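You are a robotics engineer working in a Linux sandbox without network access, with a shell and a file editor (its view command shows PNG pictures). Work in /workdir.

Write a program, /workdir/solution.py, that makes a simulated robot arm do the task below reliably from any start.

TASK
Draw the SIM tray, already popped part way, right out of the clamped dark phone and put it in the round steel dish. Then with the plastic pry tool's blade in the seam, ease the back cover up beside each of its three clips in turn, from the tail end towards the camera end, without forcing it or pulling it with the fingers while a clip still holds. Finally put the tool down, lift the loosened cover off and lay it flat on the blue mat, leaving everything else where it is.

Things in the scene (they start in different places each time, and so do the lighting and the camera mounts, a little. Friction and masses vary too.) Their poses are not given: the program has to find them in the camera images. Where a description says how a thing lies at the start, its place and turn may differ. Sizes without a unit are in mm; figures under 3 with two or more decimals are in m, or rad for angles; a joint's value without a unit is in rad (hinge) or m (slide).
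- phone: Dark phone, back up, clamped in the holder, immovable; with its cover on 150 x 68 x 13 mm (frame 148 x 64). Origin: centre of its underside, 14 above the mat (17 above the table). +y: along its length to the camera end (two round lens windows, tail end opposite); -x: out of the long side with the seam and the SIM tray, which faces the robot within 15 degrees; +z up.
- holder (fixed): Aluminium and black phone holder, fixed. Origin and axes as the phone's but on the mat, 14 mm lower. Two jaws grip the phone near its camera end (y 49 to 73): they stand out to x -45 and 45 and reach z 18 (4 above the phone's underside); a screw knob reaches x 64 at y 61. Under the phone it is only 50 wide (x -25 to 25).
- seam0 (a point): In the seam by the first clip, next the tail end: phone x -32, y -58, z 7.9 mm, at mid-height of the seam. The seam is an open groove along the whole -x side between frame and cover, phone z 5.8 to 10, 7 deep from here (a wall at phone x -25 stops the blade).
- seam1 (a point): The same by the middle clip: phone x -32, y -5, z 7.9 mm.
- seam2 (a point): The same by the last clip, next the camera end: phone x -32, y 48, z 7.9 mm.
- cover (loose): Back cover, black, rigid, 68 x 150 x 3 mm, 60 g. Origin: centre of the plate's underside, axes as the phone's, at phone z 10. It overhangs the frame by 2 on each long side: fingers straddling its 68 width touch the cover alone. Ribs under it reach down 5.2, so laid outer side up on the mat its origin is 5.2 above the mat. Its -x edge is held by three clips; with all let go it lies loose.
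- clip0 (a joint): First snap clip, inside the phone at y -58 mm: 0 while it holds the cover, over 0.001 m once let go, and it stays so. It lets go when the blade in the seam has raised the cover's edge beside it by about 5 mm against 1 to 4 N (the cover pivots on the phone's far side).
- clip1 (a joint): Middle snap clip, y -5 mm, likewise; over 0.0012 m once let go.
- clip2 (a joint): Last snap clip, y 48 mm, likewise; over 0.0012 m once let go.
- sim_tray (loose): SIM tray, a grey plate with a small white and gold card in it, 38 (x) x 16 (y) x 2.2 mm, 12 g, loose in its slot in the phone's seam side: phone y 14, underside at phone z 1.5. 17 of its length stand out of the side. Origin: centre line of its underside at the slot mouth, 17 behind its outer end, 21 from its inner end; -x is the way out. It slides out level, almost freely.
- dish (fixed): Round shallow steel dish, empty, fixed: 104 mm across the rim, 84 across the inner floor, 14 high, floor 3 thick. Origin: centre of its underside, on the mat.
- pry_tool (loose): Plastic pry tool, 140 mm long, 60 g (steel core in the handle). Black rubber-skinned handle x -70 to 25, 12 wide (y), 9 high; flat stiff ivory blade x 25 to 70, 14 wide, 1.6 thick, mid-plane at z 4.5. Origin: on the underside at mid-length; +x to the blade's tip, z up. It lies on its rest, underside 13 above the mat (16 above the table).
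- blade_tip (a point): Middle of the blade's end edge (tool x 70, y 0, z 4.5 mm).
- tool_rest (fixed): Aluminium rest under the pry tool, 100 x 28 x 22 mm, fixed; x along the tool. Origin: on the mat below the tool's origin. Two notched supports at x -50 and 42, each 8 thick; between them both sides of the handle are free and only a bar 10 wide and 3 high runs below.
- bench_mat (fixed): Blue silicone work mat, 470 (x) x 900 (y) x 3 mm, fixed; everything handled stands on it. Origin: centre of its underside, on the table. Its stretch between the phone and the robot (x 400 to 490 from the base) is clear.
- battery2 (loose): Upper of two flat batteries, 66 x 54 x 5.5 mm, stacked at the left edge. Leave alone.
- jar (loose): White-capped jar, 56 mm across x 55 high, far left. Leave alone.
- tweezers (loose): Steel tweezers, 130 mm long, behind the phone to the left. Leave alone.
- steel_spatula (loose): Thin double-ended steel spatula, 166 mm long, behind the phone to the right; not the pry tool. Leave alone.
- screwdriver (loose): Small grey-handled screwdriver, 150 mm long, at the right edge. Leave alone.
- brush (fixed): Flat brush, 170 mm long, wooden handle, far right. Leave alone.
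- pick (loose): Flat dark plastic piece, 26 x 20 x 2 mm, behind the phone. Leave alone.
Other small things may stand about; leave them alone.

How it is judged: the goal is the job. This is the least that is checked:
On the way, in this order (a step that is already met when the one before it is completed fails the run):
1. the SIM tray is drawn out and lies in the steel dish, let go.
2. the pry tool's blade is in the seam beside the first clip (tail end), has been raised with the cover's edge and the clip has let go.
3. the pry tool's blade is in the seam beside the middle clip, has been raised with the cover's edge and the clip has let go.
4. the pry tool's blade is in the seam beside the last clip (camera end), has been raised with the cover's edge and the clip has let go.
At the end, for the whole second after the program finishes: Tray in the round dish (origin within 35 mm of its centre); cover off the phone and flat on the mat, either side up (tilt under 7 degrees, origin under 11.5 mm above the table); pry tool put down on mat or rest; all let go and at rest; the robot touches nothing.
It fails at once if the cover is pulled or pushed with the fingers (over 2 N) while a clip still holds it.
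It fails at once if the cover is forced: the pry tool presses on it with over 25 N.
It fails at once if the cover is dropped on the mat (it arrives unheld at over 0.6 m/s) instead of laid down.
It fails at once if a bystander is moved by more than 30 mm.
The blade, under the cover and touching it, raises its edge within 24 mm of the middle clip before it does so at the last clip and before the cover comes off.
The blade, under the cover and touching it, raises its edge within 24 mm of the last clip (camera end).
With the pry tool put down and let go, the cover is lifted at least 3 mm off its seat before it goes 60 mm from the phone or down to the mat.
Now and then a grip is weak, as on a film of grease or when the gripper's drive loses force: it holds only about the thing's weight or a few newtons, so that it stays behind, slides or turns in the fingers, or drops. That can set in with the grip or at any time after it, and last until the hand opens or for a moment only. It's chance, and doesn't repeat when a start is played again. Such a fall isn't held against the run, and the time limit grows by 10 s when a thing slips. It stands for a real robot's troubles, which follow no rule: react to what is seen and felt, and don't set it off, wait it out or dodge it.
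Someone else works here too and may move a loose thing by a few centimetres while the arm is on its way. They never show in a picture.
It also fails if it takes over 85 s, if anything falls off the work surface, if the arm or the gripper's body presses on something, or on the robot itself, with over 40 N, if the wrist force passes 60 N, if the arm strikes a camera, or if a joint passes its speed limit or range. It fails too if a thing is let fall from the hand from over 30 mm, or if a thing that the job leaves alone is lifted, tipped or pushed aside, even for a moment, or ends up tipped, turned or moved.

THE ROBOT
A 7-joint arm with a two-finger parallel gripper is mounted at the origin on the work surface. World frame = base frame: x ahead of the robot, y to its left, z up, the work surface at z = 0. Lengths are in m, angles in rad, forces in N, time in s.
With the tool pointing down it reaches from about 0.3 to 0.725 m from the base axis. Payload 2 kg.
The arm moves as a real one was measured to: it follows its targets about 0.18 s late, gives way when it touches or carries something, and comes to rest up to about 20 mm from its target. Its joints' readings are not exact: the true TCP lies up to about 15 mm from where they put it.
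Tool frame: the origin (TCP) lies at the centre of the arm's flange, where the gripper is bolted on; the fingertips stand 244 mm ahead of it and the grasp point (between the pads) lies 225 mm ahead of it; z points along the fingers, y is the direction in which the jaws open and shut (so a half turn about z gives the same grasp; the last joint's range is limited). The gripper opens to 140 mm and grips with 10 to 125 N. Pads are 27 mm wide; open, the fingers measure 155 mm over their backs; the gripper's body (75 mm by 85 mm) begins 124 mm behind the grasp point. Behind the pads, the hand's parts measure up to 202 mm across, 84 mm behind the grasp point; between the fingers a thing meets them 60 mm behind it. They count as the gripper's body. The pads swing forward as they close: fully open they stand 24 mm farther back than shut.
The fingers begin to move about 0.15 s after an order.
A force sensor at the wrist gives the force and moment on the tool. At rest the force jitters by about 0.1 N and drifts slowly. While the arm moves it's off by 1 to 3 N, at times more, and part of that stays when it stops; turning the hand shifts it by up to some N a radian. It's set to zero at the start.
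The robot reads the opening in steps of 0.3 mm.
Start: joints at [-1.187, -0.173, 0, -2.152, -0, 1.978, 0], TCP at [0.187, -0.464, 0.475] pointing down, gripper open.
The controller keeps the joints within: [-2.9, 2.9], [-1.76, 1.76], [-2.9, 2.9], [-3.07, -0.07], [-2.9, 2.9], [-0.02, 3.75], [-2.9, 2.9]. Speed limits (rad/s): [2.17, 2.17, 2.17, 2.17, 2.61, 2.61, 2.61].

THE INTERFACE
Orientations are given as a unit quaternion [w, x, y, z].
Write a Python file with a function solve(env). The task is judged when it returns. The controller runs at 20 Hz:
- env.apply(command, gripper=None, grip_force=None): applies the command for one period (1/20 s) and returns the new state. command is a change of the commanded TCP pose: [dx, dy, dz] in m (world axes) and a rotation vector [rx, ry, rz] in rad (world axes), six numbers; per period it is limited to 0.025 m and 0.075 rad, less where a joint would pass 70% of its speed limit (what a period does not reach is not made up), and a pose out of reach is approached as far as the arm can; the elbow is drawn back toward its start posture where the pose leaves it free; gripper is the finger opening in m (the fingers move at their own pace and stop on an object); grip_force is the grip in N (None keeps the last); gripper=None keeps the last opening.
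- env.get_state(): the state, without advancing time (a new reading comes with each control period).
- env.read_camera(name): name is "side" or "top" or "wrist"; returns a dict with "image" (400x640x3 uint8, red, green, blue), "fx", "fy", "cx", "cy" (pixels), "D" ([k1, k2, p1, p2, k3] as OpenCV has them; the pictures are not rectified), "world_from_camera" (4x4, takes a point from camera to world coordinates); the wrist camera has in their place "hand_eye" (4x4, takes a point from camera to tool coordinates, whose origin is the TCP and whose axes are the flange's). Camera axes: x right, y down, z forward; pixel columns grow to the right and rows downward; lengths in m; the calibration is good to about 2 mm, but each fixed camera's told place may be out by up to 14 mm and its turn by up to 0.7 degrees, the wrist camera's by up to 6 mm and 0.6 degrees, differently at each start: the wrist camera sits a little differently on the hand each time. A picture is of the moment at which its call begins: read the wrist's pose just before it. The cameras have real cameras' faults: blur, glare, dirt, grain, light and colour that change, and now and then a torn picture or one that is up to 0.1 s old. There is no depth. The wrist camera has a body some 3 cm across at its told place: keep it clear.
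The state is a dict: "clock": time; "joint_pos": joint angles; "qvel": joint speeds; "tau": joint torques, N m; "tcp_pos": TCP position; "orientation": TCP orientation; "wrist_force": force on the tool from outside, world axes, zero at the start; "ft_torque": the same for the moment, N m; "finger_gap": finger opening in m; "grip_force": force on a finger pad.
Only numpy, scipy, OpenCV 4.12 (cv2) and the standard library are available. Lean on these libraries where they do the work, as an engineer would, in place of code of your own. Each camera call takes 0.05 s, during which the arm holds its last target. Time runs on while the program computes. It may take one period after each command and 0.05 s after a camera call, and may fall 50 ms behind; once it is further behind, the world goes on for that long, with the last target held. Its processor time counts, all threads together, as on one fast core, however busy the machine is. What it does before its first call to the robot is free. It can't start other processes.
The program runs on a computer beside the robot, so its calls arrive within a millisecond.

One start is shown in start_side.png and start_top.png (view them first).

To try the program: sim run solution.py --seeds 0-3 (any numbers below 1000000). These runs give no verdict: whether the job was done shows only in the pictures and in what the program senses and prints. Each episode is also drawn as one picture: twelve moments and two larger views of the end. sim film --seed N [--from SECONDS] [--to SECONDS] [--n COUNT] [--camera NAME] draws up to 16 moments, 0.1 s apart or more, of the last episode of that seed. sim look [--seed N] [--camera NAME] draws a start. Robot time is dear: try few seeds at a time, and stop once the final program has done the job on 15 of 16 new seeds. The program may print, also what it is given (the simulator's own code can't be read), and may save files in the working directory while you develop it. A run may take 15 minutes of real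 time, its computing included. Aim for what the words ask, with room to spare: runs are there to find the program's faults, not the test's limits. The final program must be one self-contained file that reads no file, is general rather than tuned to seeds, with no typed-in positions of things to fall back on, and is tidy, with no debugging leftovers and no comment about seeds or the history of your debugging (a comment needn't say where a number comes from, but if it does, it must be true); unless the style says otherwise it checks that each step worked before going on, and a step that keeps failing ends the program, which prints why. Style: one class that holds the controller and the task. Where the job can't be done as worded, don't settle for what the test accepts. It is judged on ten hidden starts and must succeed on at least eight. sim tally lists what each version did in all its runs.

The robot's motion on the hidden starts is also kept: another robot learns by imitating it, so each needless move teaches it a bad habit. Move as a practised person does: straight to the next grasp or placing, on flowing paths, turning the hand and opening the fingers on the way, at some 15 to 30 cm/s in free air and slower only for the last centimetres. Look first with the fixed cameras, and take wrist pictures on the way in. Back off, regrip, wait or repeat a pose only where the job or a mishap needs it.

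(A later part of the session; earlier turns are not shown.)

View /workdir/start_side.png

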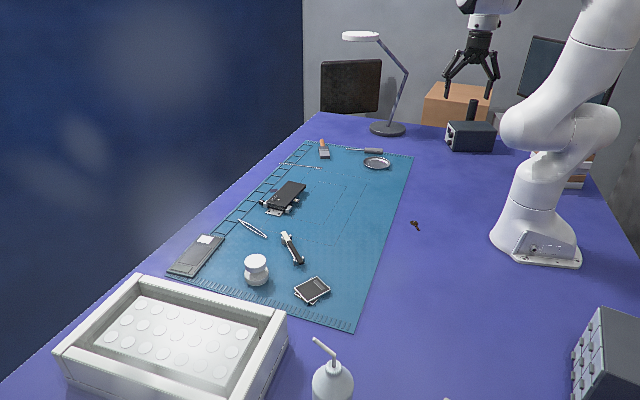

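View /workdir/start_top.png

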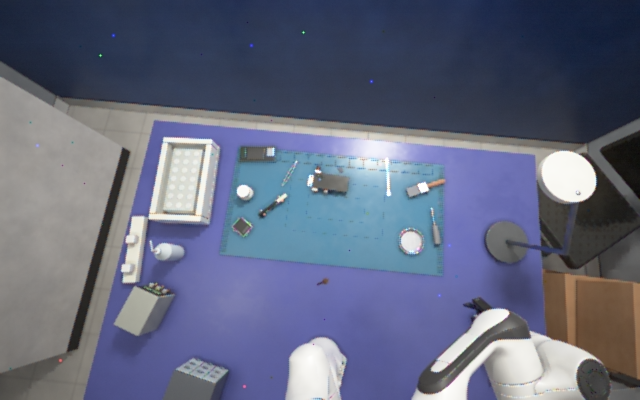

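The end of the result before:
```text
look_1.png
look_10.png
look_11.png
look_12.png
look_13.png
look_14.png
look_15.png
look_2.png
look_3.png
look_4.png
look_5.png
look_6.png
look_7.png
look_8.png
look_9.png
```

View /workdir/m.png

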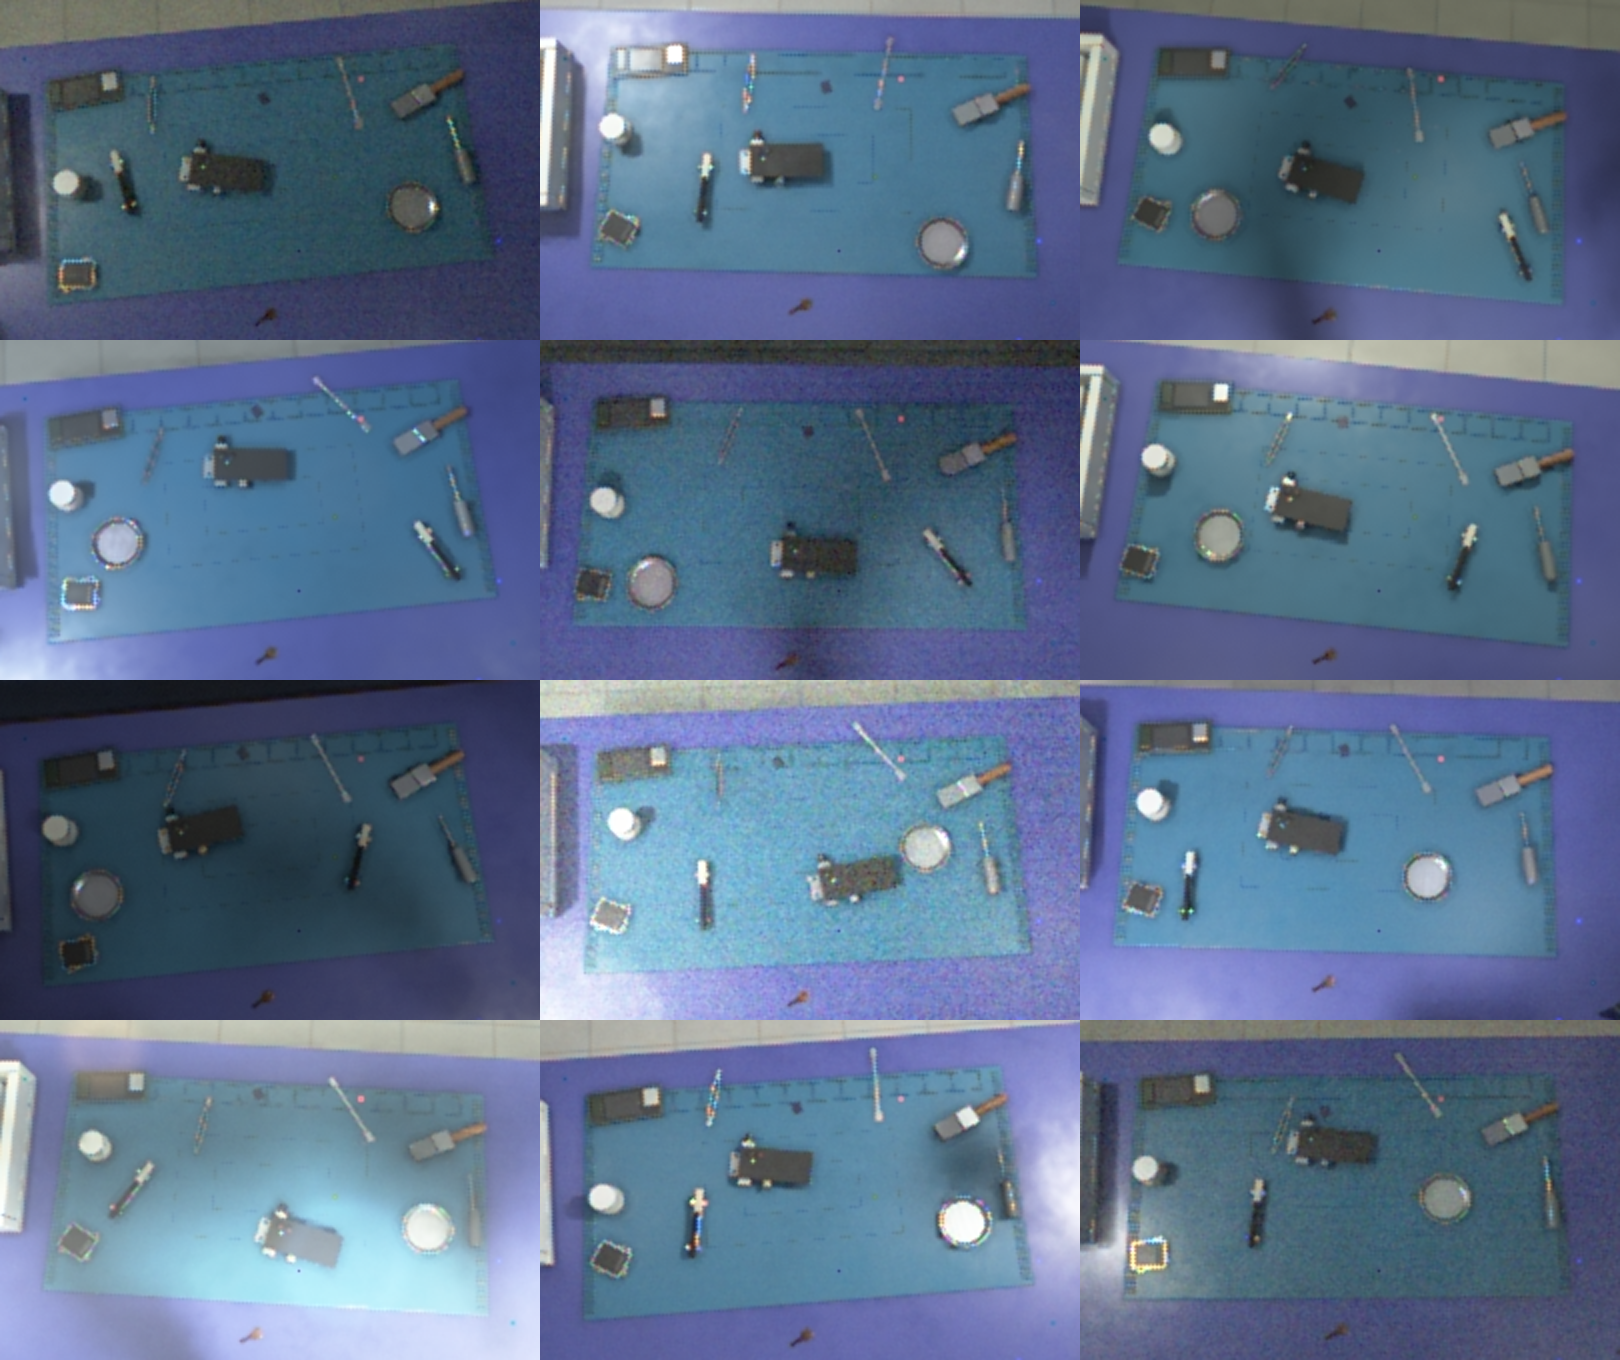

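```bash
cd /workdir; cat > u.py <<'E'
import numpy as np, cv2, pickle, glob
np.set_printoptions(precision=4,suppress=True,linewidth=160)
def proj(c,T,P):
    P=np.asarray(P,float); Q=(P-T[:3,3])@T[:3,:3]
    x=Q[...,0]/Q[...,2]; y=Q[...,1]/Q[...,2]; r=x*x+y*y; k=c['D']
    f=1+k[0]*r+k[1]*r*r+k[4]*r**3
    return np.stack([c['fx']*(x*f+2*k[2]*x*y+k[3]*(r+2*x*x))+c['cx'],c['fy']*(y*f+k[2]*(r+2*y*y)+2*k[3]*x*y)+c['cy']],-1)
def ortho(c,T,z=0.02,res=0.001,x=(0.85,0.3),y=(0.5,-0.5)):
    X,Y=np.meshgrid(np.arange(x[0],x[1],-res),np.arange(y[0],y[1],-res),indexing='ij')
    uv=proj(c,T,np.stack([X,Y,0*X+z],-1)).astype('f4')
    return cv2.remap(c['image'],uv[...,0],uv[...,1],cv2.INTER_CUBIC)
E
python3 -c "
from u import *
d=pickle.load(open(glob.glob('d/p0_*')[0],'rb'))
cv2.imwrite('m.png',np.vstack([ortho(d[n],d[n]['world_from_camera']) for n in ['top','side']])[...,::-1])"
```

View /workdir/m.png

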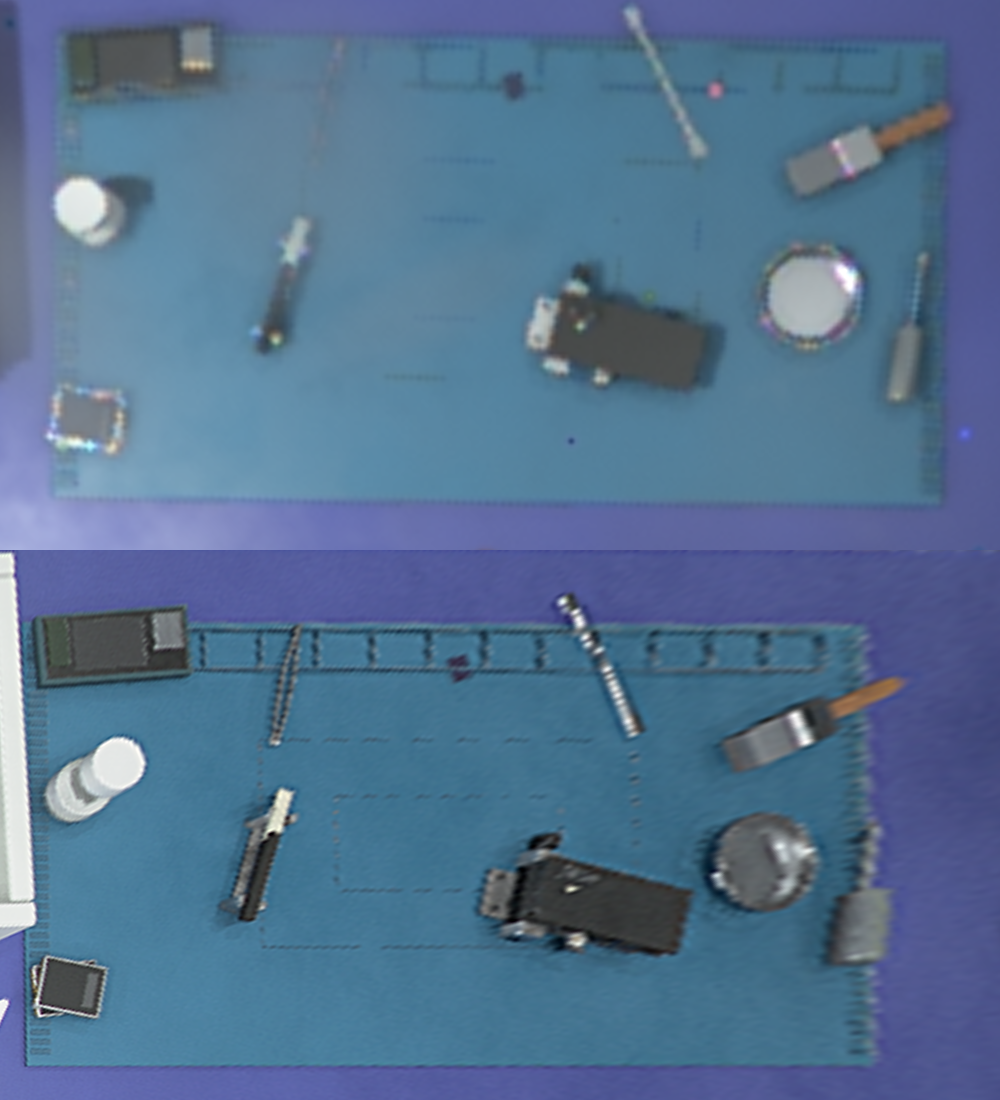

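```bash
cd /workdir; cat > probe1.py <<'E'
import numpy as np, cv2, pickle, time
from scipy.spatial.transform import Rotation as R
def solve(env):
    log=[];pics=[]
    s=env.get_state()
    def rot(s): return R.from_quat(np.roll(s['orientation'],-1))
    cmd=[np.array(s['tcp_pos']),rot(s)]
    def step(p,r,g=None):
        d=np.r_[p-cmd[0],(r*cmd[1].inv()).as_rotvec()]
        s=env.apply(d,gripper=g); cmd[0]=p;cmd[1]=r
        log.append((s,p.copy(),r.as_quat()))
    def move(p,yaw,T,g=None,hold=1.0,pitch=0):
        p=np.array(p);r=R.from_euler('z',yaw,degrees=True)*R.from_euler('y',pitch,degrees=True)*R.from_euler('x',np.pi)
        p0,r0=cmd; rv=(r*r0.inv()).as_rotvec(); n=int(T*20)
        for i in range(1,n+1):
            t=i/n; u=t**3*(10-15*t+6*t*t)
            step(p0+u*(p-p0),R.from_rotvec(u*rv)*r0,g)
        for i in range(int(hold*20)): step(p,r,g)
    def pic(tag):
        s=env.get_state(); pics.append((tag,s,env.read_camera('wrist')))
    pic('start')
    move([.47,-.11,.38],-12,2.0,0.04);pic('high')
    move([.46,-.10,.31],-12,1.0,0.04);pic('mid')
    move([.46,-.10,.285],-12,.8,0.03);pic('low')
    move([.46,-.10,.285],-12,.2,0.0);pic('shut')
    move([.465,-.10,.285],-12,1,0.012);pic('a')
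    move([.46,-.10,.285],-12,1)
    move([.46,-.10,.29],-12,1)
    move([.46,-.10,.285],-12,1)
    move([.46,-.095,.285],-12,1)
    move([.46,-.10,.285],-12,1)
    move([.505,-.12,.31],78,1.8,0.09);pic('turned')
    move([.56,-.3,.32],-12,1.8,0.016);pic('dish')
    move([.56,.215,.36],-17,2.5,0.04);pic('tool high')
    move([.56,.215,.29],-17,1,0.04);pic('tool low')
    move([.56,.215,.29],-17,.2,0.012);pic('tool shut')
    pickle.dump((log,pics),open('d/p1.pkl','wb'))
E
sim run probe1.py --seeds 0; python3 -c "
from u import *
from scipy.spatial.transform import Rotation as R
log,pics=pickle.load(open('d/p1.pkl','rb'))
ims=[p[2]['image'] for p in pics[1:]]
cv2.imwrite('m.png',np.vstack([np.hstack(ims[i:i+2]) for i in range(0,10,2)])[...,::-1])
for s,p,q in log[::3]:
  print('%.2f'%s['clock'],p*1e3,np.round((s['tcp_pos']-p)*1e3,2),np.round(np.degrees((R.from_quat(np.roll(s['orientation'],-1))*R.from_quat(q).inv()).as_rotvec()),2),np.round(s['wrist_force'],1),round(s['finger_gap'],4))
"
```

View /workdir/m.png

```text
seed 0: ran (34.15 s)
  peaks (forces smoothed over 0.04 s; joint_speed as a share of its limit): {'wrist_N': 1.25, 'joint_speed': 0.58}
seed 0 drawn, picture: /workdir/pics/film_2_0.png
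1 run
0.10 [ 186.9924 -462.8967  473.4576] [-0.04 -0.06  0.01] [-0.   -0.   -0.01] [-0.  -0.1  0.1] 0.1401
0.25 [ 189.3728 -459.9286  472.6715] [-2.42 -3.02  0.79] [ 0.    0.   -0.48] [ 0.1 -0.2 -0.4] 0.13
0.40 [ 198.4163 -448.6518  469.6851] [-10.69 -13.61   2.9 ] [ 0.1   0.06 -2.16] [-1.1 -0.4  0.5] 0.0926
0.55 [ 216.25   -426.414   463.7959] [-20.59 -30.53   4.57] [ 0.53  0.38 -4.64] [-1.1 -0.3 -1.1] 0.0552
0.70 [ 242.9052 -393.1762  454.9935] [-28.16 -48.01   6.09] [ 0.85  0.88 -7.03] [-2.  -1.1  0.1] 0.0399
0.85 [ 276.8013 -350.9094  443.8   ] [-33.12 -60.62   8.86] [ 0.87  1.16 -8.86] [-0.4 -2.7  0.3] 0.0399
1.00 [ 315.229  -302.9919  431.11  ] [-35.53 -66.24  11.84] [  0.82   1.16 -10.06] [ 0.  -0.2 -1. ] 0.0399
1.15 [ 354.8345 -253.6058  418.0311] [-35.81 -64.87  13.36] [  0.61   1.12 -10.48] [0.8 0.1 0.1] 0.0399
1.30 [ 392.1025 -207.1345  405.7241] [-34.4  -57.72  12.89] [  0.27   1.05 -10.09] [-1.9 -0.2 -1. ] 0.0399
1.45 [ 423.8402 -167.5591  395.2434] [-33.68 -45.25  13.28] [-0.37  0.81 -8.95] [-0.3 -1.2 -0.3] 0.0399
1.60 [ 447.6609 -137.8558  387.377 ] [-30.96 -30.88  12.04] [-0.91  0.46 -7.14] [0.2 2.2 1.1] 0.0399
1.75 [ 462.4675 -119.3927  382.4875] [-26.25 -16.47   6.12] [-0.78  0.23 -5.22] [-0.6  2.  -0.7] 0.0399
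1.90 [ 468.9362 -111.3265  380.3513] [-17.84  -4.74   1.3 ] [-0.2   0.14 -3.39] [ 0.3  0.5 -0.3] 0.0399
2.05 [ 470. -110.  380.] [-9.82  2.53 -1.69] [ 0.24  0.16 -2.01] [ 0.6  0.5 -0.1] 0.0399
2.20 [ 470. -110.  380.] [-6.38  4.38 -2.73] [ 0.35  0.22 -1.47] [-0.9  0.  -0.2] 0.0399
2.35 [ 470. -110.  380.] [-6.09  3.38 -2.44] [ 0.36  0.18 -1.38] [-0.8 -0.2 -0.3] 0.0399
2.50 [ 470. -110.  380.] [-6.27  2.8  -2.02] [ 0.36  0.13 -1.33] [-0.9 -0.2 -0.2] 0.0399
2.65 [ 470. -110.  380.] [-6.3   2.82 -1.71] [ 0.38  0.1  -1.22] [-0.5 -0.2 -0.2] 0.0399
2.80 [ 470. -110.  380.] [-6.3   2.84 -1.62] [ 0.41  0.09 -1.11] [-0.6 -0.2 -0.3] 0.0399
2.95 [ 470. -110.  380.] [-6.33  2.73 -1.67] [ 0.44  0.09 -1.02] [-0.7 -0.1 -0.1] 0.0399
3.15 [ 469.9884 -109.9884  379.9189] [-6.35  2.56 -1.65] [ 0.48  0.1  -0.92] [-0.6 -0.2 -0.4] 0.0399
3.30 [ 469.4208 -109.4208  375.9456] [-5.79  1.92  2.22] [ 0.5   0.1  -0.86] [-0.6 -0.3 -0.1] 0.0399
3.45 [ 467.6483 -107.6483  363.5381] [-3.47  0.23 13.19] [ 0.55  0.12 -0.74] [-1.2 -0.2  0.7] 0.0399
3.60 [ 465. -105.  345.] [ 0.84 -1.97 24.59] [ 0.63  0.   -0.5 ] [-1.  -0.1 -0.2] 0.0399
3.75 [ 462.3517 -102.3517  326.4619] [ 2.8  -3.14 26.2 ] [ 0.72 -0.03 -0.16] [-0.6 -0.2  0. ] 0.0399
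3.90 [ 460.5792 -100.5792  314.0544] [ 2.13 -2.76 17.89] [0.84 0.11 0.22] [-0.5 -0.6 -1.5] 0.0399
4.05 [ 460.0116 -100.0116  310.0811] [ 0.57 -1.62  5.88] [0.97 0.31 0.53] [-0.7 -0.1 -0.6] 0.0399
4.20 [ 460. -100.  310.] [-0.16 -0.98 -0.81] [1.06 0.43 0.67] [-0.6 -0.3 -0.3] 0.0399
4.35 [ 460. -100.  310.] [-0.1  -0.96 -1.15] [1.06 0.41 0.69] [-0.7 -0.3 -0.1] 0.0399
4.50 [ 460. -100.  310.] [-0.06 -0.97 -1.08] [1.06 0.38 0.7 ] [-0.7 -0.2 -0.2] 0.0399
4.65 [ 460. -100.  310.] [-0.05 -0.97 -1.05] [1.05 0.38 0.7 ] [-0.7 -0.1 -0.2] 0.0399
4.80 [ 460. -100.  310.] [-0.05 -0.98 -1.03] [1.05 0.38 0.7 ] [-0.7 -0.1 -0.3] 0.0399
4.95 [ 460. -100.  310.] [-0.05 -0.98 -1.  ] [1.05 0.38 0.7 ] [-0.7 -0.1 -0.2] 0.0399
5.10 [ 460. -100.  310.] [-0.05 -0.99 -0.98] [1.04 0.37 0.7 ] [-0.9 -0.2 -0.2] 0.0399
5.30 [ 460.     -100.      308.7808] [-0.05 -0.98  0.26] [1.04 0.37 0.7 ] [-0.7 -0.1 -0.2] 0.0399
5.45 [ 460.     -100.      303.1198] [-0.02 -1.03  5.93] [1.01 0.33 0.7 ] [-0.8 -0.3  0.2] 0.0301
5.60 [ 460.     -100.      294.6007] [-0.33 -0.98 12.19] [0.94 0.17 0.68] [-1.  -0.1  0.7] 0.0301
5.75 [ 460.     -100.      287.5879] [-0.83 -0.84 12.06] [0.89 0.11 0.67] [-0.6 -0.6  0.6] 0.0301
5.90 [ 460.     -100.      285.0555] [-0.92 -0.86  5.87] [0.92 0.2  0.67] [-0.8 -1.2  0.3] 0.0301
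6.05 [ 460. -100.  285.] [-0.57 -1.03  0.6 ] [0.98 0.34 0.67] [-0.8 -0.1 -0.3] 0.0301
6.20 [ 460. -100.  285.] [-0.5  -1.07 -0.37] [1.   0.37 0.67] [-0.7 -0.1  0.1] 0.0301
6.35 [ 460. -100.  285.] [-0.45 -0.98 -0.35] [0.99 0.36 0.68] [-0.7 -0.  -0.1] 0.0301
6.50 [ 460. -100.  285.] [-0.44 -0.94 -0.35] [0.99 0.36 0.68] [-0.7  0.  -0.1] 0.0301
6.65 [ 460. -100.  285.] [-0.44 -0.96 -0.35] [0.99 0.36 0.68] [-0.7 -0.1 -0.2] 0.0301
6.80 [ 460. -100.  285.] [-0.44 -0.97 -0.35] [0.99 0.36 0.68] [-0.7 -0.  -0. ] 0.0301
6.95 [ 460. -100.  285.] [-0.44 -0.97 -0.35] [0.98 0.36 0.68] [-0.8  0.  -0. ] 0.0301
7.15 [ 460. -100.  285.] [-0.44 -0.97 -0.35] [0.98 0.36 0.68] [-0.8 -0.  -0.1] 0.0301
7.30 [ 460. -100.  285.] [-0.45 -0.98 -0.36] [0.98 0.36 0.68] [-0.7 -0.  -0.1] 0.0003
7.45 [ 460. -100.  285.] [-0.45 -0.98 -0.36] [0.98 0.36 0.68] [-0.6 -0.1 -0.1] 0.0
7.60 [ 460. -100.  285.] [-0.44 -0.98 -0.36] [0.98 0.36 0.68] [-0.7 -0.1 -0.1] 0.0
7.75 [ 460. -100.  285.] [-0.45 -0.98 -0.36] [0.97 0.36 0.68] [-0.8 -0.  -0.2] 0.0
7.90 [ 460. -100.  285.] [-0.45 -0.98 -0.36] [0.97 0.36 0.68] [-0.7  0.  -0.2] 0.0
8.05 [ 460. -100.  285.] [-0.45 -0.98 -0.36] [0.97 0.36 0.68] [-0.6  0.1 -0.2] 0.0
8.20 [ 460. -100.  285.] [-0.45 -0.98 -0.36] [0.97 0.36 0.68] [-0.6 -0.  -0.2] 0.0
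8.40 [ 460.1331 -100.      285.    ] [-0.58 -0.98 -0.36] [0.97 0.36 0.68] [-0.7 -0.1 -0.1] 0.0
8.55 [ 460.8154 -100.      285.    ] [-1.25 -0.98 -0.36] [0.97 0.36 0.68] [-0.7 -0.  -0.2] 0.012
8.70 [ 462.0344 -100.      285.    ] [-2.42 -0.88 -0.33] [0.96 0.34 0.68] [-0.7 -0.2 -0. ] 0.012
8.85 [ 463.4128 -100.      285.    ] [-3.68 -0.64 -0.28] [0.95 0.31 0.68] [-0.8  0.  -0.2] 0.012
9.00 [ 464.4824 -100.      285.    ] [-4.61 -0.34 -0.22] [0.94 0.27 0.68] [-0.8 -0.3  0.1] 0.012
9.15 [ 464.9572 -100.      285.    ] [-4.97 -0.08 -0.18] [0.94 0.24 0.69] [-0.8 -0.2 -0. ] 0.012
9.30 [ 465. -100.  285.] [-4.95  0.05 -0.15] [0.93 0.23 0.69] [-0.9 -0.3  0. ] 0.012
9.45 [ 465. -100.  285.] [-4.95  0.05 -0.15] [0.93 0.23 0.69] [-0.8 -0.2  0. ] 0.012
9.60 [ 465. -100.  285.] [-4.95  0.02 -0.15] [0.93 0.23 0.68] [-0.8 -0.3  0.1] 0.012
9.75 [ 465. -100.  285.] [-4.95  0.02 -0.15] [0.93 0.23 0.68] [-0.9 -0.3  0. ] 0.012
9.90 [ 465. -100.  285.] [-4.95  0.02 -0.15] [0.93 0.23 0.68] [-0.9 -0.2  0. ] 0.012
10.05 [ 465. -100.  285.] [-4.95  0.02 -0.15] [0.93 0.23 0.68] [-0.9 -0.3 -0. ] 0.012
10.20 [ 465. -100.  285.] [-4.95  0.02 -0.15] [0.93 0.23 0.68] [-0.9 -0.3  0.1] 0.012
10.40 [ 464.9572 -100.      285.    ] [-4.91  0.02 -0.15] [0.92 0.23 0.68] [-0.8 -0.3  0. ] 0.012
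10.55 [ 464.4824 -100.      285.    ] [-4.44  0.01 -0.15] [0.92 0.23 0.68] [-0.8 -0.2  0.1] 0.012
10.70 [ 463.4128 -100.      285.    ] [-3.38 -0.05 -0.15] [0.92 0.23 0.67] [-0.7 -0.3  0.2] 0.012
10.85 [ 462.0344 -100.      285.    ] [-2.04 -0.23 -0.15] [0.92 0.23 0.65] [-0.9 -0.3  0.1] 0.012
11.00 [ 460.8154 -100.      285.    ] [-0.88 -0.49 -0.15] [0.92 0.23 0.62] [-0.7 -0.2 -0.1] 0.012
11.15 [ 460.1331 -100.      285.    ] [-0.25 -0.75 -0.15] [0.92 0.23 0.59] [-1.  -0.2 -0.2] 0.012
11.30 [ 460. -100.  285.] [-0.16 -0.91 -0.15] [0.92 0.23 0.57] [-1.  -0.3 -0. ] 0.012
11.45 [ 460. -100.  285.] [-0.17 -0.95 -0.15] [0.92 0.23 0.56] [-1.  -0.2 -0.1] 0.012
11.60 [ 460. -100.  285.] [-0.16 -0.93 -0.15] [0.92 0.23 0.56] [-1.  -0.2 -0.2] 0.012
11.75 [ 460. -100.  285.] [-0.16 -0.92 -0.15] [0.92 0.23 0.57] [-0.9 -0.3 -0.1] 0.012
11.90 [ 460. -100.  285.] [-0.16 -0.92 -0.15] [0.92 0.23 0.57] [-0.9 -0.2 -0.2] 0.012
12.05 [ 460. -100.  285.] [-0.16 -0.92 -0.15] [0.92 0.23 0.57] [-1.  -0.2 -0.1] 0.012
12.20 [ 460. -100.  285.] [-0.16 -0.92 -0.15] [0.92 0.23 0.57] [-0.8 -0.2 -0.1] 0.012
12.35 [ 460.     -100.      285.0058] [-0.16 -0.92 -0.15] [0.92 0.23 0.57] [-0.8 -0.2 -0.2] 0.012
12.50 [ 460.     -100.      285.2896] [-0.16 -0.92 -0.44] [0.92 0.23 0.57] [-0.8 -0.2 -0. ] 0.012
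12.65 [ 460.     -100.      286.1758] [-0.16 -0.92 -1.33] [0.92 0.23 0.57] [-0.9 -0.2 -0.1] 0.012
12.80 [ 460.  -100.   287.5] [-0.16 -0.91 -2.65] [0.92 0.23 0.57] [-0.9 -0.1 -0.1] 0.012
12.95 [ 460.     -100.      288.8242] [-0.15 -0.89 -3.97] [0.92 0.23 0.57] [-0.9 -0.2 -0.1] 0.012
13.10 [ 460.     -100.      289.7104] [-0.15 -0.87 -4.86] [0.92 0.23 0.57] [-0.8 -0.1 -0.2] 0.012
13.25 [ 460.     -100.      289.9942] [-0.15 -0.86 -5.14] [0.92 0.23 0.57] [-0.8 -0.2 -0. ] 0.012
13.40 [ 460. -100.  290.] [-0.14 -0.85 -5.15] [0.92 0.23 0.57] [-0.9 -0.2 -0.1] 0.012
13.55 [ 460. -100.  290.] [-0.15 -0.86 -5.15] [0.92 0.23 0.57] [-0.9 -0.2 -0.1] 0.012
13.70 [ 460. -100.  290.] [-0.15 -0.86 -5.15] [0.92 0.23 0.57] [-0.8 -0.2 -0.1] 0.012
13.85 [ 460. -100.  290.] [-0.15 -0.86 -5.15] [0.92 0.23 0.57] [-0.8 -0.2 -0.1] 0.012
14.00 [ 460. -100.  290.] [-0.14 -0.86 -5.15] [0.92 0.23 0.57] [-0.8 -0.2 -0.1] 0.012
14.15 [ 460. -100.  290.] [-0.15 -0.86 -5.15] [0.92 0.23 0.57] [-0.9 -0.1 -0.1] 0.012
14.30 [ 460. -100.  290.] [-0.15 -0.86 -5.15] [0.92 0.23 0.57] [-0.8 -0.1 -0. ] 0.012
14.45 [ 460.     -100.      289.8669] [-0.15 -0.86 -5.02] [0.92 0.23 0.57] [-0.9 -0.2 -0.1] 0.012
14.60 [ 460.     -100.      289.1846] [-0.15 -0.86 -4.33] [0.92 0.23 0.57] [-0.8 -0.1 -0. ] 0.012
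14.75 [ 460.     -100.      287.9656] [-0.15 -0.87 -3.11] [0.92 0.23 0.57] [-0.9 -0.3 -0.1] 0.012
14.90 [ 460.     -100.      286.5872] [-0.15 -0.88 -1.74] [0.92 0.23 0.57] [-1.  -0.3 -0.1] 0.012
15.05 [ 460.     -100.      285.5176] [-0.15 -0.9  -0.67] [0.92 0.23 0.57] [-0.9 -0.3  0. ] 0.012
15.20 [ 460.     -100.      285.0428] [-0.16 -0.92 -0.19] [0.92 0.23 0.57] [-1.  -0.3 -0. ] 0.012
15.35 [ 460. -100.  285.] [-0.16 -0.93 -0.15] [0.92 0.23 0.57] [-0.9 -0.3  0. ] 0.012
15.50 [ 460. -100.  285.] [-0.16 -0.93 -0.15] [0.92 0.23 0.57] [-0.8 -0.3 -0.1] 0.012
15.65 [ 460. -100.  285.] [-0.16 -0.93 -0.15] [0.92 0.23 0.56] [-0.8 -0.3 -0.1] 0.012
15.80 [ 460. -100.  285.] [-0.16 -0.93 -0.15] [0.92 0.23 0.56] [-0.9 -0.2 -0.1] 0.012
15.95 [ 460. -100.  285.] [-0.16 -0.93 -0.15] [0.92 0.23 0.57] [-0.8 -0.2 -0.1] 0.012
16.10 [ 460. -100.  285.] [-0.16 -0.93 -0.15] [0.92 0.23 0.57] [-0.7 -0.2  0. ] 0.012
16.25 [ 460. -100.  285.] [-0.16 -0.93 -0.15] [0.92 0.23 0.57] [-0.8 -0.2 -0.1] 0.012
16.40 [460.     -99.9572 285.    ] [-0.16 -0.97 -0.15] [0.92 0.23 0.56] [-1.  -0.3 -0.1] 0.012
16.55 [460.     -99.4824 285.    ] [-0.15 -1.42 -0.15] [0.92 0.23 0.57] [-1.  -0.1 -0.1] 0.012
16.70 [460.     -98.4128 285.    ] [-0.1  -2.22 -0.15] [0.92 0.23 0.6 ] [-1.1 -0.1 -0.1] 0.012
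16.85 [460.     -97.0344 285.    ] [ 0.06 -2.89 -0.15] [0.91 0.23 0.66] [-0.7 -0.2  0.1] 0.012
17.00 [460.     -95.8154 285.    ] [ 0.31 -2.96 -0.15] [0.91 0.23 0.67] [-0.8 -0.4  0. ] 0.012
17.15 [460.     -95.1331 285.    ] [ 0.56 -2.47 -0.15] [0.91 0.23 0.67] [-0.9 -0.   0.3] 0.012
17.30 [460. -95. 285.] [ 0.71 -1.85 -0.15] [0.91 0.24 0.67] [-0.9 -0.2 -0.1] 0.012
17.45 [460. -95. 285.] [ 0.76 -1.65 -0.15] [0.91 0.24 0.67] [-0.8 -0.3 -0. ] 0.012
17.60 [460. -95. 285.] [ 0.76 -1.65 -0.15] [0.91 0.24 0.67] [-0.8 -0.4 -0.1] 0.012
17.75 [460. -95. 285.] [ 0.75 -1.65 -0.15] [0.91 0.24 0.67] [-0.8 -0.4 -0.1] 0.012
17.90 [460. -95. 285.] [ 0.76 -1.65 -0.15] [0.91 0.24 0.67] [-0.9 -0.3 -0. ] 0.012
18.05 [460. -95. 285.] [ 0.76 -1.64 -0.15] [0.91 0.24 0.67] [-0.8 -0.4 -0.1] 0.012
18.20 [460. -95. 285.] [ 0.77 -1.6  -0.15] [0.91 0.24 0.68] [-0.8 -0.4 -0.2] 0.012
18.35 [460.     -95.0058 285.    ] [ 0.78 -1.56 -0.15] [0.91 0.24 0.68] [-0.8 -0.4 -0.1] 0.012
18.50 [460.     -95.2896 285.    ] [ 0.78 -1.25 -0.15] [0.91 0.24 0.68] [-0.8 -0.5 -0. ] 0.012
18.65 [460.     -96.1758 285.    ] [ 0.78 -0.36 -0.15] [0.91 0.24 0.68] [-0.8 -0.3 -0.2] 0.012
18.80 [460.  -97.5 285. ] [ 0.71  0.65 -0.15] [0.91 0.24 0.64] [-0.8  0.  -0. ] 0.012
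18.95 [460.     -98.8242 285.    ] [ 0.53  1.09 -0.15] [0.91 0.24 0.53] [-0.6 -0.1 -0.2] 0.012
19.10 [460.     -99.7104 285.    ] [ 0.31  0.95 -0.15] [0.9  0.24 0.42] [-0.7 -0.3  0. ] 0.012
19.25 [460.     -99.9942 285.    ] [ 0.15  0.5  -0.15] [0.89 0.24 0.34] [-1. -0.  0.] 0.012
19.40 [ 460. -100.  285.] [ 0.09  0.22 -0.15] [0.89 0.24 0.31] [-0.9 -0.3 -0.2] 0.012
19.55 [ 460. -100.  285.] [ 0.09  0.21 -0.15] [0.89 0.24 0.31] [-0.8 -0.1 -0.3] 0.012
19.70 [ 460. -100.  285.] [ 0.09  0.21 -0.15] [0.89 0.24 0.31] [-0.7 -0.1 -0.3] 0.012
19.85 [ 460. -100.  285.] [ 0.09  0.21 -0.15] [0.89 0.24 0.31] [-0.8 -0.1 -0.1] 0.012
20.00 [ 460. -100.  285.] [ 0.09  0.21 -0.15] [0.89 0.24 0.31] [-0.8 -0.  -0.1] 0.012
20.15 [ 460. -100.  285.] [ 0.09  0.21 -0.15] [0.89 0.24 0.31] [-0.7 -0.2 -0. ] 0.012
20.30 [ 460. -100.  285.] [ 0.09  0.21 -0.15] [0.89 0.24 0.31] [-0.8 -0.1 -0. ] 0.012
20.45 [ 460.2289 -100.1018  285.1272] [-0.14  0.31 -0.28] [ 0.88  0.24 -0.15] [-0.8 -0.  -0. ] 0.012
20.60 [ 461.5972 -100.7099  285.8873] [-1.51  0.93 -1.04] [ 0.8   0.28 -2.78] [-0.4 -0.1 -0.1] 0.0469
20.75 [ 464.6582 -102.0703  287.5879] [-4.56  2.31 -2.74] [ 0.59  0.34 -7.43] [-1.5 -0.2 -0.4] 0.0843
20.90 [ 469.4444 -104.1975  290.2469] [-9.19  4.41 -5.23] [  0.57   0.34 -11.8 ] [-1.  -0.3 -1.1] 0.0901
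21.05 [ 475.5979 -106.9324  293.6655] [-13.06   6.58  -6.16] [  0.53  -0.01 -15.36] [-1.9 -0.2 -0.2] 0.0901
21.20 [ 482.5 -110.   297.5] [-15.03   8.04  -5.7 ] [  0.5   -0.66 -17.69] [-0.5 -1.1  1.1] 0.0901
21.35 [ 489.4021 -113.0676  301.3345] [-15.55   8.89  -5.68] [  0.5   -0.91 -18.91] [-1.  -0.7  0.6] 0.0901
21.50 [ 495.5556 -115.8025  304.7531] [-14.82   8.63  -5.52] [  0.51  -0.88 -18.41] [-1.1 -0.6 -0.8] 0.0901
21.65 [ 500.3418 -117.9297  307.4121] [-13.23   7.1   -4.96] [  0.51  -0.82 -15.82] [-1.3  0.5  0.2] 0.0901
21.80 [ 503.4028 -119.2901  309.1127] [-11.05   5.32  -4.16] [  0.5   -0.75 -11.99] [-0.7 -0.8  0.2] 0.0901
21.95 [ 504.7711 -119.8982  309.8728] [-8.64  4.04 -3.35] [ 0.49 -0.71 -7.91] [-0.5 -0.7  0.3] 0.0901
22.10 [ 505. -120.  310.] [-6.7   3.46 -2.82] [ 0.49 -0.67 -4.78] [-0.7 -1.6  0.5] 0.0901
22.25 [ 505. -120.  310.] [-5.93  3.29 -2.79] [ 0.49 -0.65 -3.58] [-1.1 -1.2 -0. ] 0.0901
22.40 [ 505. -120.  310.] [-5.85  3.27 -2.89] [ 0.49 -0.64 -3.29] [-0.9 -1.  -0. ] 0.0901
22.55 [ 505. -120.  310.] [-5.86  3.27 -2.89] [ 0.49 -0.64 -3.22] [-0.8 -1.1 -0.2] 0.0901
22.70 [ 505. -120.  310.] [-5.86  3.27 -2.89] [ 0.49 -0.64 -3.21] [-0.8 -1.1 -0.1] 0.0901
22.85 [ 505. -120.  310.] [-5.86  3.27 -2.89] [ 0.49 -0.64 -3.2 ] [-0.7 -1.  -0.1] 0.0901
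23.00 [ 505. -120.  310.] [-5.86  3.27 -2.89] [ 0.49 -0.64 -3.2 ] [-0.8 -1.1 -0. ] 0.0901
23.20 [ 505.0113 -120.037   310.0021] [-5.87  3.31 -2.89] [ 0.49 -0.64 -3.18] [-0.8 -1.1 -0. ] 0.0901
23.35 [ 505.6343 -122.0759  310.1153] [-6.46  5.34 -2.98] [ 0.48 -0.64 -2.16] [-0.7 -1.1 -0.3] 0.0801
23.50 [ 507.9558 -129.6736  310.5374] [-8.38 12.29 -3.19] [ 0.46 -0.67  1.58] [-1.  -0.1 -0.4] 0.0427
23.65 [ 512.4223 -144.2913  311.3495] [-11.6   21.06  -3.29] [ 0.4  -0.72  6.67] [-1.7 -0.8 -0.8] 0.0162
23.80 [ 518.8968 -165.4804  312.5267] [-15.05  29.2   -3.11] [ 0.26 -0.79 11.02] [ 0.3  0.4 -0.5] 0.0159
23.95 [ 526.8178 -191.4037  313.9669] [-17.84  35.33  -2.8 ] [ 0.03 -0.82 14.35] [ 1.1 -1.6 -0.4] 0.0159
24.10 [ 535.3587 -219.3557  315.5198] [-19.51  38.21  -2.52] [-0.31 -0.75 16.46] [-1.3  0.9 -0.2] 0.0159
24.25 [ 543.5867 -246.2837  317.0158] [-19.86  37.29  -2.35] [-0.62 -0.62 17.31] [ 0.4 -0.4  0.4] 0.0159
24.40 [ 550.6221 -269.3087  318.2949] [-18.74  32.81  -2.34] [-0.7  -0.58 16.03] [-1.2 -0.4 -0.3] 0.0159
24.55 [ 555.7974 -286.246   319.2359] [-16.21  25.61  -2.49] [-0.73 -0.54 12.86] [-0.6 -1.3  0.9] 0.0159
24.70 [ 558.8164 -296.1263  319.7848] [-12.66  17.08  -2.8 ] [-0.76 -0.49  8.78] [-1.5 -0.9  0. ] 0.0159
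24.85 [ 559.9134 -299.7165  319.9843] [-8.85  9.14 -3.19] [-0.79 -0.44  4.85] [-0.2 -0.7 -0.6] 0.0159
25.00 [ 560. -300.  320.] [-6.08  4.15 -3.53] [-0.84 -0.39  2.34] [-1.1 -0.8 -0.3] 0.0159
25.15 [ 560. -300.  320.] [-5.14  2.69 -3.56] [-0.86 -0.37  1.53] [-0.9 -0.4 -0.1] 0.0159
25.30 [ 560. -300.  320.] [-4.87  2.68 -3.4 ] [-0.77 -0.42  1.3 ] [-0.9 -0.3  0.1] 0.0159
25.45 [ 560. -300.  320.] [-4.7   2.76 -3.48] [-0.62 -0.5   1.2 ] [-0.7 -0.1 -0.1] 0.0159
25.60 [ 560. -300.  320.] [-4.65  2.7  -3.62] [-0.47 -0.57  1.13] [-0.6 -0.5 -0.1] 0.0159
25.75 [ 560. -300.  320.] [-4.59  2.66 -3.73] [-0.33 -0.64  1.08] [-1.  -0.1  0.4] 0.0159
25.90 [ 560. -300.  320.] [-4.5   2.68 -3.81] [-0.2  -0.71  1.03] [-0.9 -0.  -0.1] 0.0159
26.10 [ 560.     -299.6899  320.0241] [-4.4   2.39 -3.93] [-0.04 -0.8   0.97] [-0.7 -0.2  0.4] 0.0159
26.25 [ 560.     -295.5916  320.3424] [-4.25 -1.48 -4.35] [ 0.06 -0.84  0.97] [-0.9 -0.5  0.2] 0.0379
26.40 [ 560.     -283.6442  321.2703] [ -3.07 -11.2   -5.44] [ 0.19 -0.89  0.96] [-0.5 -1.4  0.1] 0.0399
26.55 [ 560.     -261.6666  322.9774] [  0.68 -25.95  -7.45] [ 0.39 -0.95  0.96] [-0.8 -0.4 -0.4] 0.0399
26.70 [ 560.     -229.1114  325.5059] [  5.74 -43.   -10.68] [ 0.61 -0.79  0.97] [-1.1 -0.5 -0.6] 0.0399
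26.85 [ 560.     -186.7768  328.794 ] [  9.33 -55.96 -12.96] [ 0.87 -0.34  1.04] [-3.1 -1.  -0.8] 0.0399
27.00 [ 560.     -136.5184  332.6976] [ 11.79 -63.59 -12.83] [1.08 0.09 1.17] [-2.3 -2.1  0.7] 0.0399
27.15 [560.     -80.9605 337.0128] [ 12.7 -67.2 -11.7] [1.2  0.44 1.29] [-0.2 -1.8  0.2] 0.0399
27.30 [560.     -23.2081 341.4984] [ 12.07 -67.48 -10.76] [1.22 0.64 1.39] [ 0.5 -0.7 -2.2] 0.0399
27.45 [560.      33.4417 345.8984] [ 10.35 -64.47 -10.16] [1.16 0.65 1.45] [-0.2  0.2  1.6] 0.0399
27.60 [560.      85.7879 349.9641] [  8.11 -58.39  -9.74] [1.09 0.43 1.47] [-0.5  1.1  1.5] 0.0399
27.75 [560.     131.0138 353.4768] [  3.06 -50.07 -10.83] [1.02 0.28 1.45] [-1.3  0.6  1.4] 0.0399
27.90 [560.     166.9756 356.27  ] [ -3.19 -40.5   -9.99] [ 0.96 -0.13  1.39] [ 0.7 -1.  -0.8] 0.0399
28.05 [560.     192.4907 358.2517] [ -7.63 -30.14  -5.71] [ 0.94 -0.55  1.29] [-0.8  0.8  1.6] 0.0399
28.20 [560.     207.6258 359.4272] [ -8.9  -19.54  -2.9 ] [ 0.95 -0.65  1.16] [-1.7  0.9  0.1] 0.0399
28.35 [560.     213.9853 359.9212] [ -8.07 -10.08  -2.71] [ 1.   -0.58  1.03] [-1.   1.1 -0.2] 0.0399
28.50 [560. 215. 360.] [-6.75 -3.5  -3.46] [ 1.08 -0.46  0.96] [-1.3 -0.   0. ] 0.0399
28.65 [560. 215. 360.] [-5.65 -1.87 -3.93] [ 1.08 -0.42  0.94] [-0.3  0.1  0. ] 0.0399
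28.80 [560. 215. 360.] [-4.96 -2.7  -3.91] [ 0.98 -0.44  0.84] [-0.7 -0.2  0.2] 0.0399
28.95 [560. 215. 360.] [-4.68 -3.05 -3.86] [ 0.88 -0.48  0.79] [-0.7  0.1  0.1] 0.0399
29.10 [560. 215. 360.] [-4.68 -2.88 -3.93] [ 0.78 -0.51  0.8 ] [-0.7 -0.   0.1] 0.0399
29.25 [560. 215. 360.] [-4.67 -2.74 -4.  ] [ 0.69 -0.54  0.81] [-0.9 -0.1  0. ] 0.0399
29.40 [560. 215. 360.] [-4.62 -2.74 -4.05] [ 0.6  -0.57  0.81] [-0.9 -0.2  0. ] 0.0399
29.60 [560.     215.     359.9189] [-4.53 -2.77 -4.03] [ 0.49 -0.61  0.8 ] [-1.   0.  -0.2] 0.0399
29.75 [560.     215.     355.9456] [-4.52 -2.76 -0.13] [ 0.43 -0.63  0.8 ] [-0.7  0.3  0. ] 0.0399
29.90 [560.     215.     343.5381] [-4.45 -2.78 10.75] [ 0.32 -0.51  0.79] [-0.4  0.2 -0.2] 0.0399
30.05 [560. 215. 325.] [-4.05 -2.65 21.78] [0.1  0.09 0.79] [-0.7 -0.2  0.4] 0.0399
30.20 [560.     215.     306.4619] [-1.7  -1.81 25.1 ] [0.11 0.35 0.77] [-0.8 -0.8  0.9] 0.0399
30.35 [560.     215.     294.0544] [ 0.01 -1.29 16.93] [0.19 0.51 0.74] [-0.3  0.1 -1.5] 0.0399
30.50 [560.     215.     290.0811] [ 0.7  -1.1   3.82] [0.2  0.72 0.72] [-0.6  0.2 -1.1] 0.0399
30.65 [560. 215. 290.] [ 1.15 -0.92 -3.4 ] [0.14 0.83 0.72] [-1.  -0.1 -0.8] 0.0399
30.80 [560. 215. 290.] [ 1.22 -0.79 -3.76] [0.09 0.77 0.73] [-0.9  0.   0.2] 0.0399
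30.95 [560. 215. 290.] [ 1.23 -0.66 -3.78] [0.03 0.72 0.75] [-0.9 -0.1  0.5] 0.0399
31.10 [560. 215. 290.] [ 1.23 -0.64 -3.82] [-0.04  0.69  0.75] [-0.8 -0.1  0.4] 0.0399
31.25 [560. 215. 290.] [ 1.24 -0.67 -3.87] [-0.1   0.67  0.76] [-0.5 -0.  -0.1] 0.0399
31.40 [560. 215. 290.] [ 1.25 -0.67 -3.91] [-0.16  0.65  0.76] [-0.7 -0.1  0.1] 0.0399
31.55 [560. 215. 290.] [ 1.25 -0.66 -3.94] [-0.22  0.63  0.76] [-0.6 -0.1  0.2] 0.0399
31.75 [560. 215. 290.] [ 1.25 -0.64 -3.98] [-0.28  0.61  0.77] [-0.8  0.1  0.2] 0.0399
31.90 [560. 215. 290.] [ 1.26 -0.67 -4.  ] [-0.32  0.59  0.77] [-0.7 -0.1 -0. ] 0.0123
32.05 [560. 215. 290.] [ 1.27 -0.67 -4.03] [-0.37  0.57  0.78] [-0.6  0.   0.2] 0.012
32.20 [560. 215. 290.] [ 1.27 -0.66 -4.05] [-0.41  0.56  0.78] [-0.6 -0.1  0.1] 0.012
32.35 [560. 215. 290.] [ 1.26 -0.65 -4.07] [-0.46  0.54  0.78] [-0.8 -0.   0. ] 0.012
32.50 [560. 215. 290.] [ 1.27 -0.65 -4.09] [-0.49  0.52  0.79] [-0.7  0.2  0.1] 0.012
32.65 [560. 215. 290.] [ 1.27 -0.65 -4.1 ] [-0.53  0.51  0.79] [-0.7 -0.3  0.1] 0.012
32.80 [560. 215. 290.] [ 1.27 -0.65 -4.12] [-0.57  0.5   0.79] [-0.8 -0.1  0.2] 0.012
```

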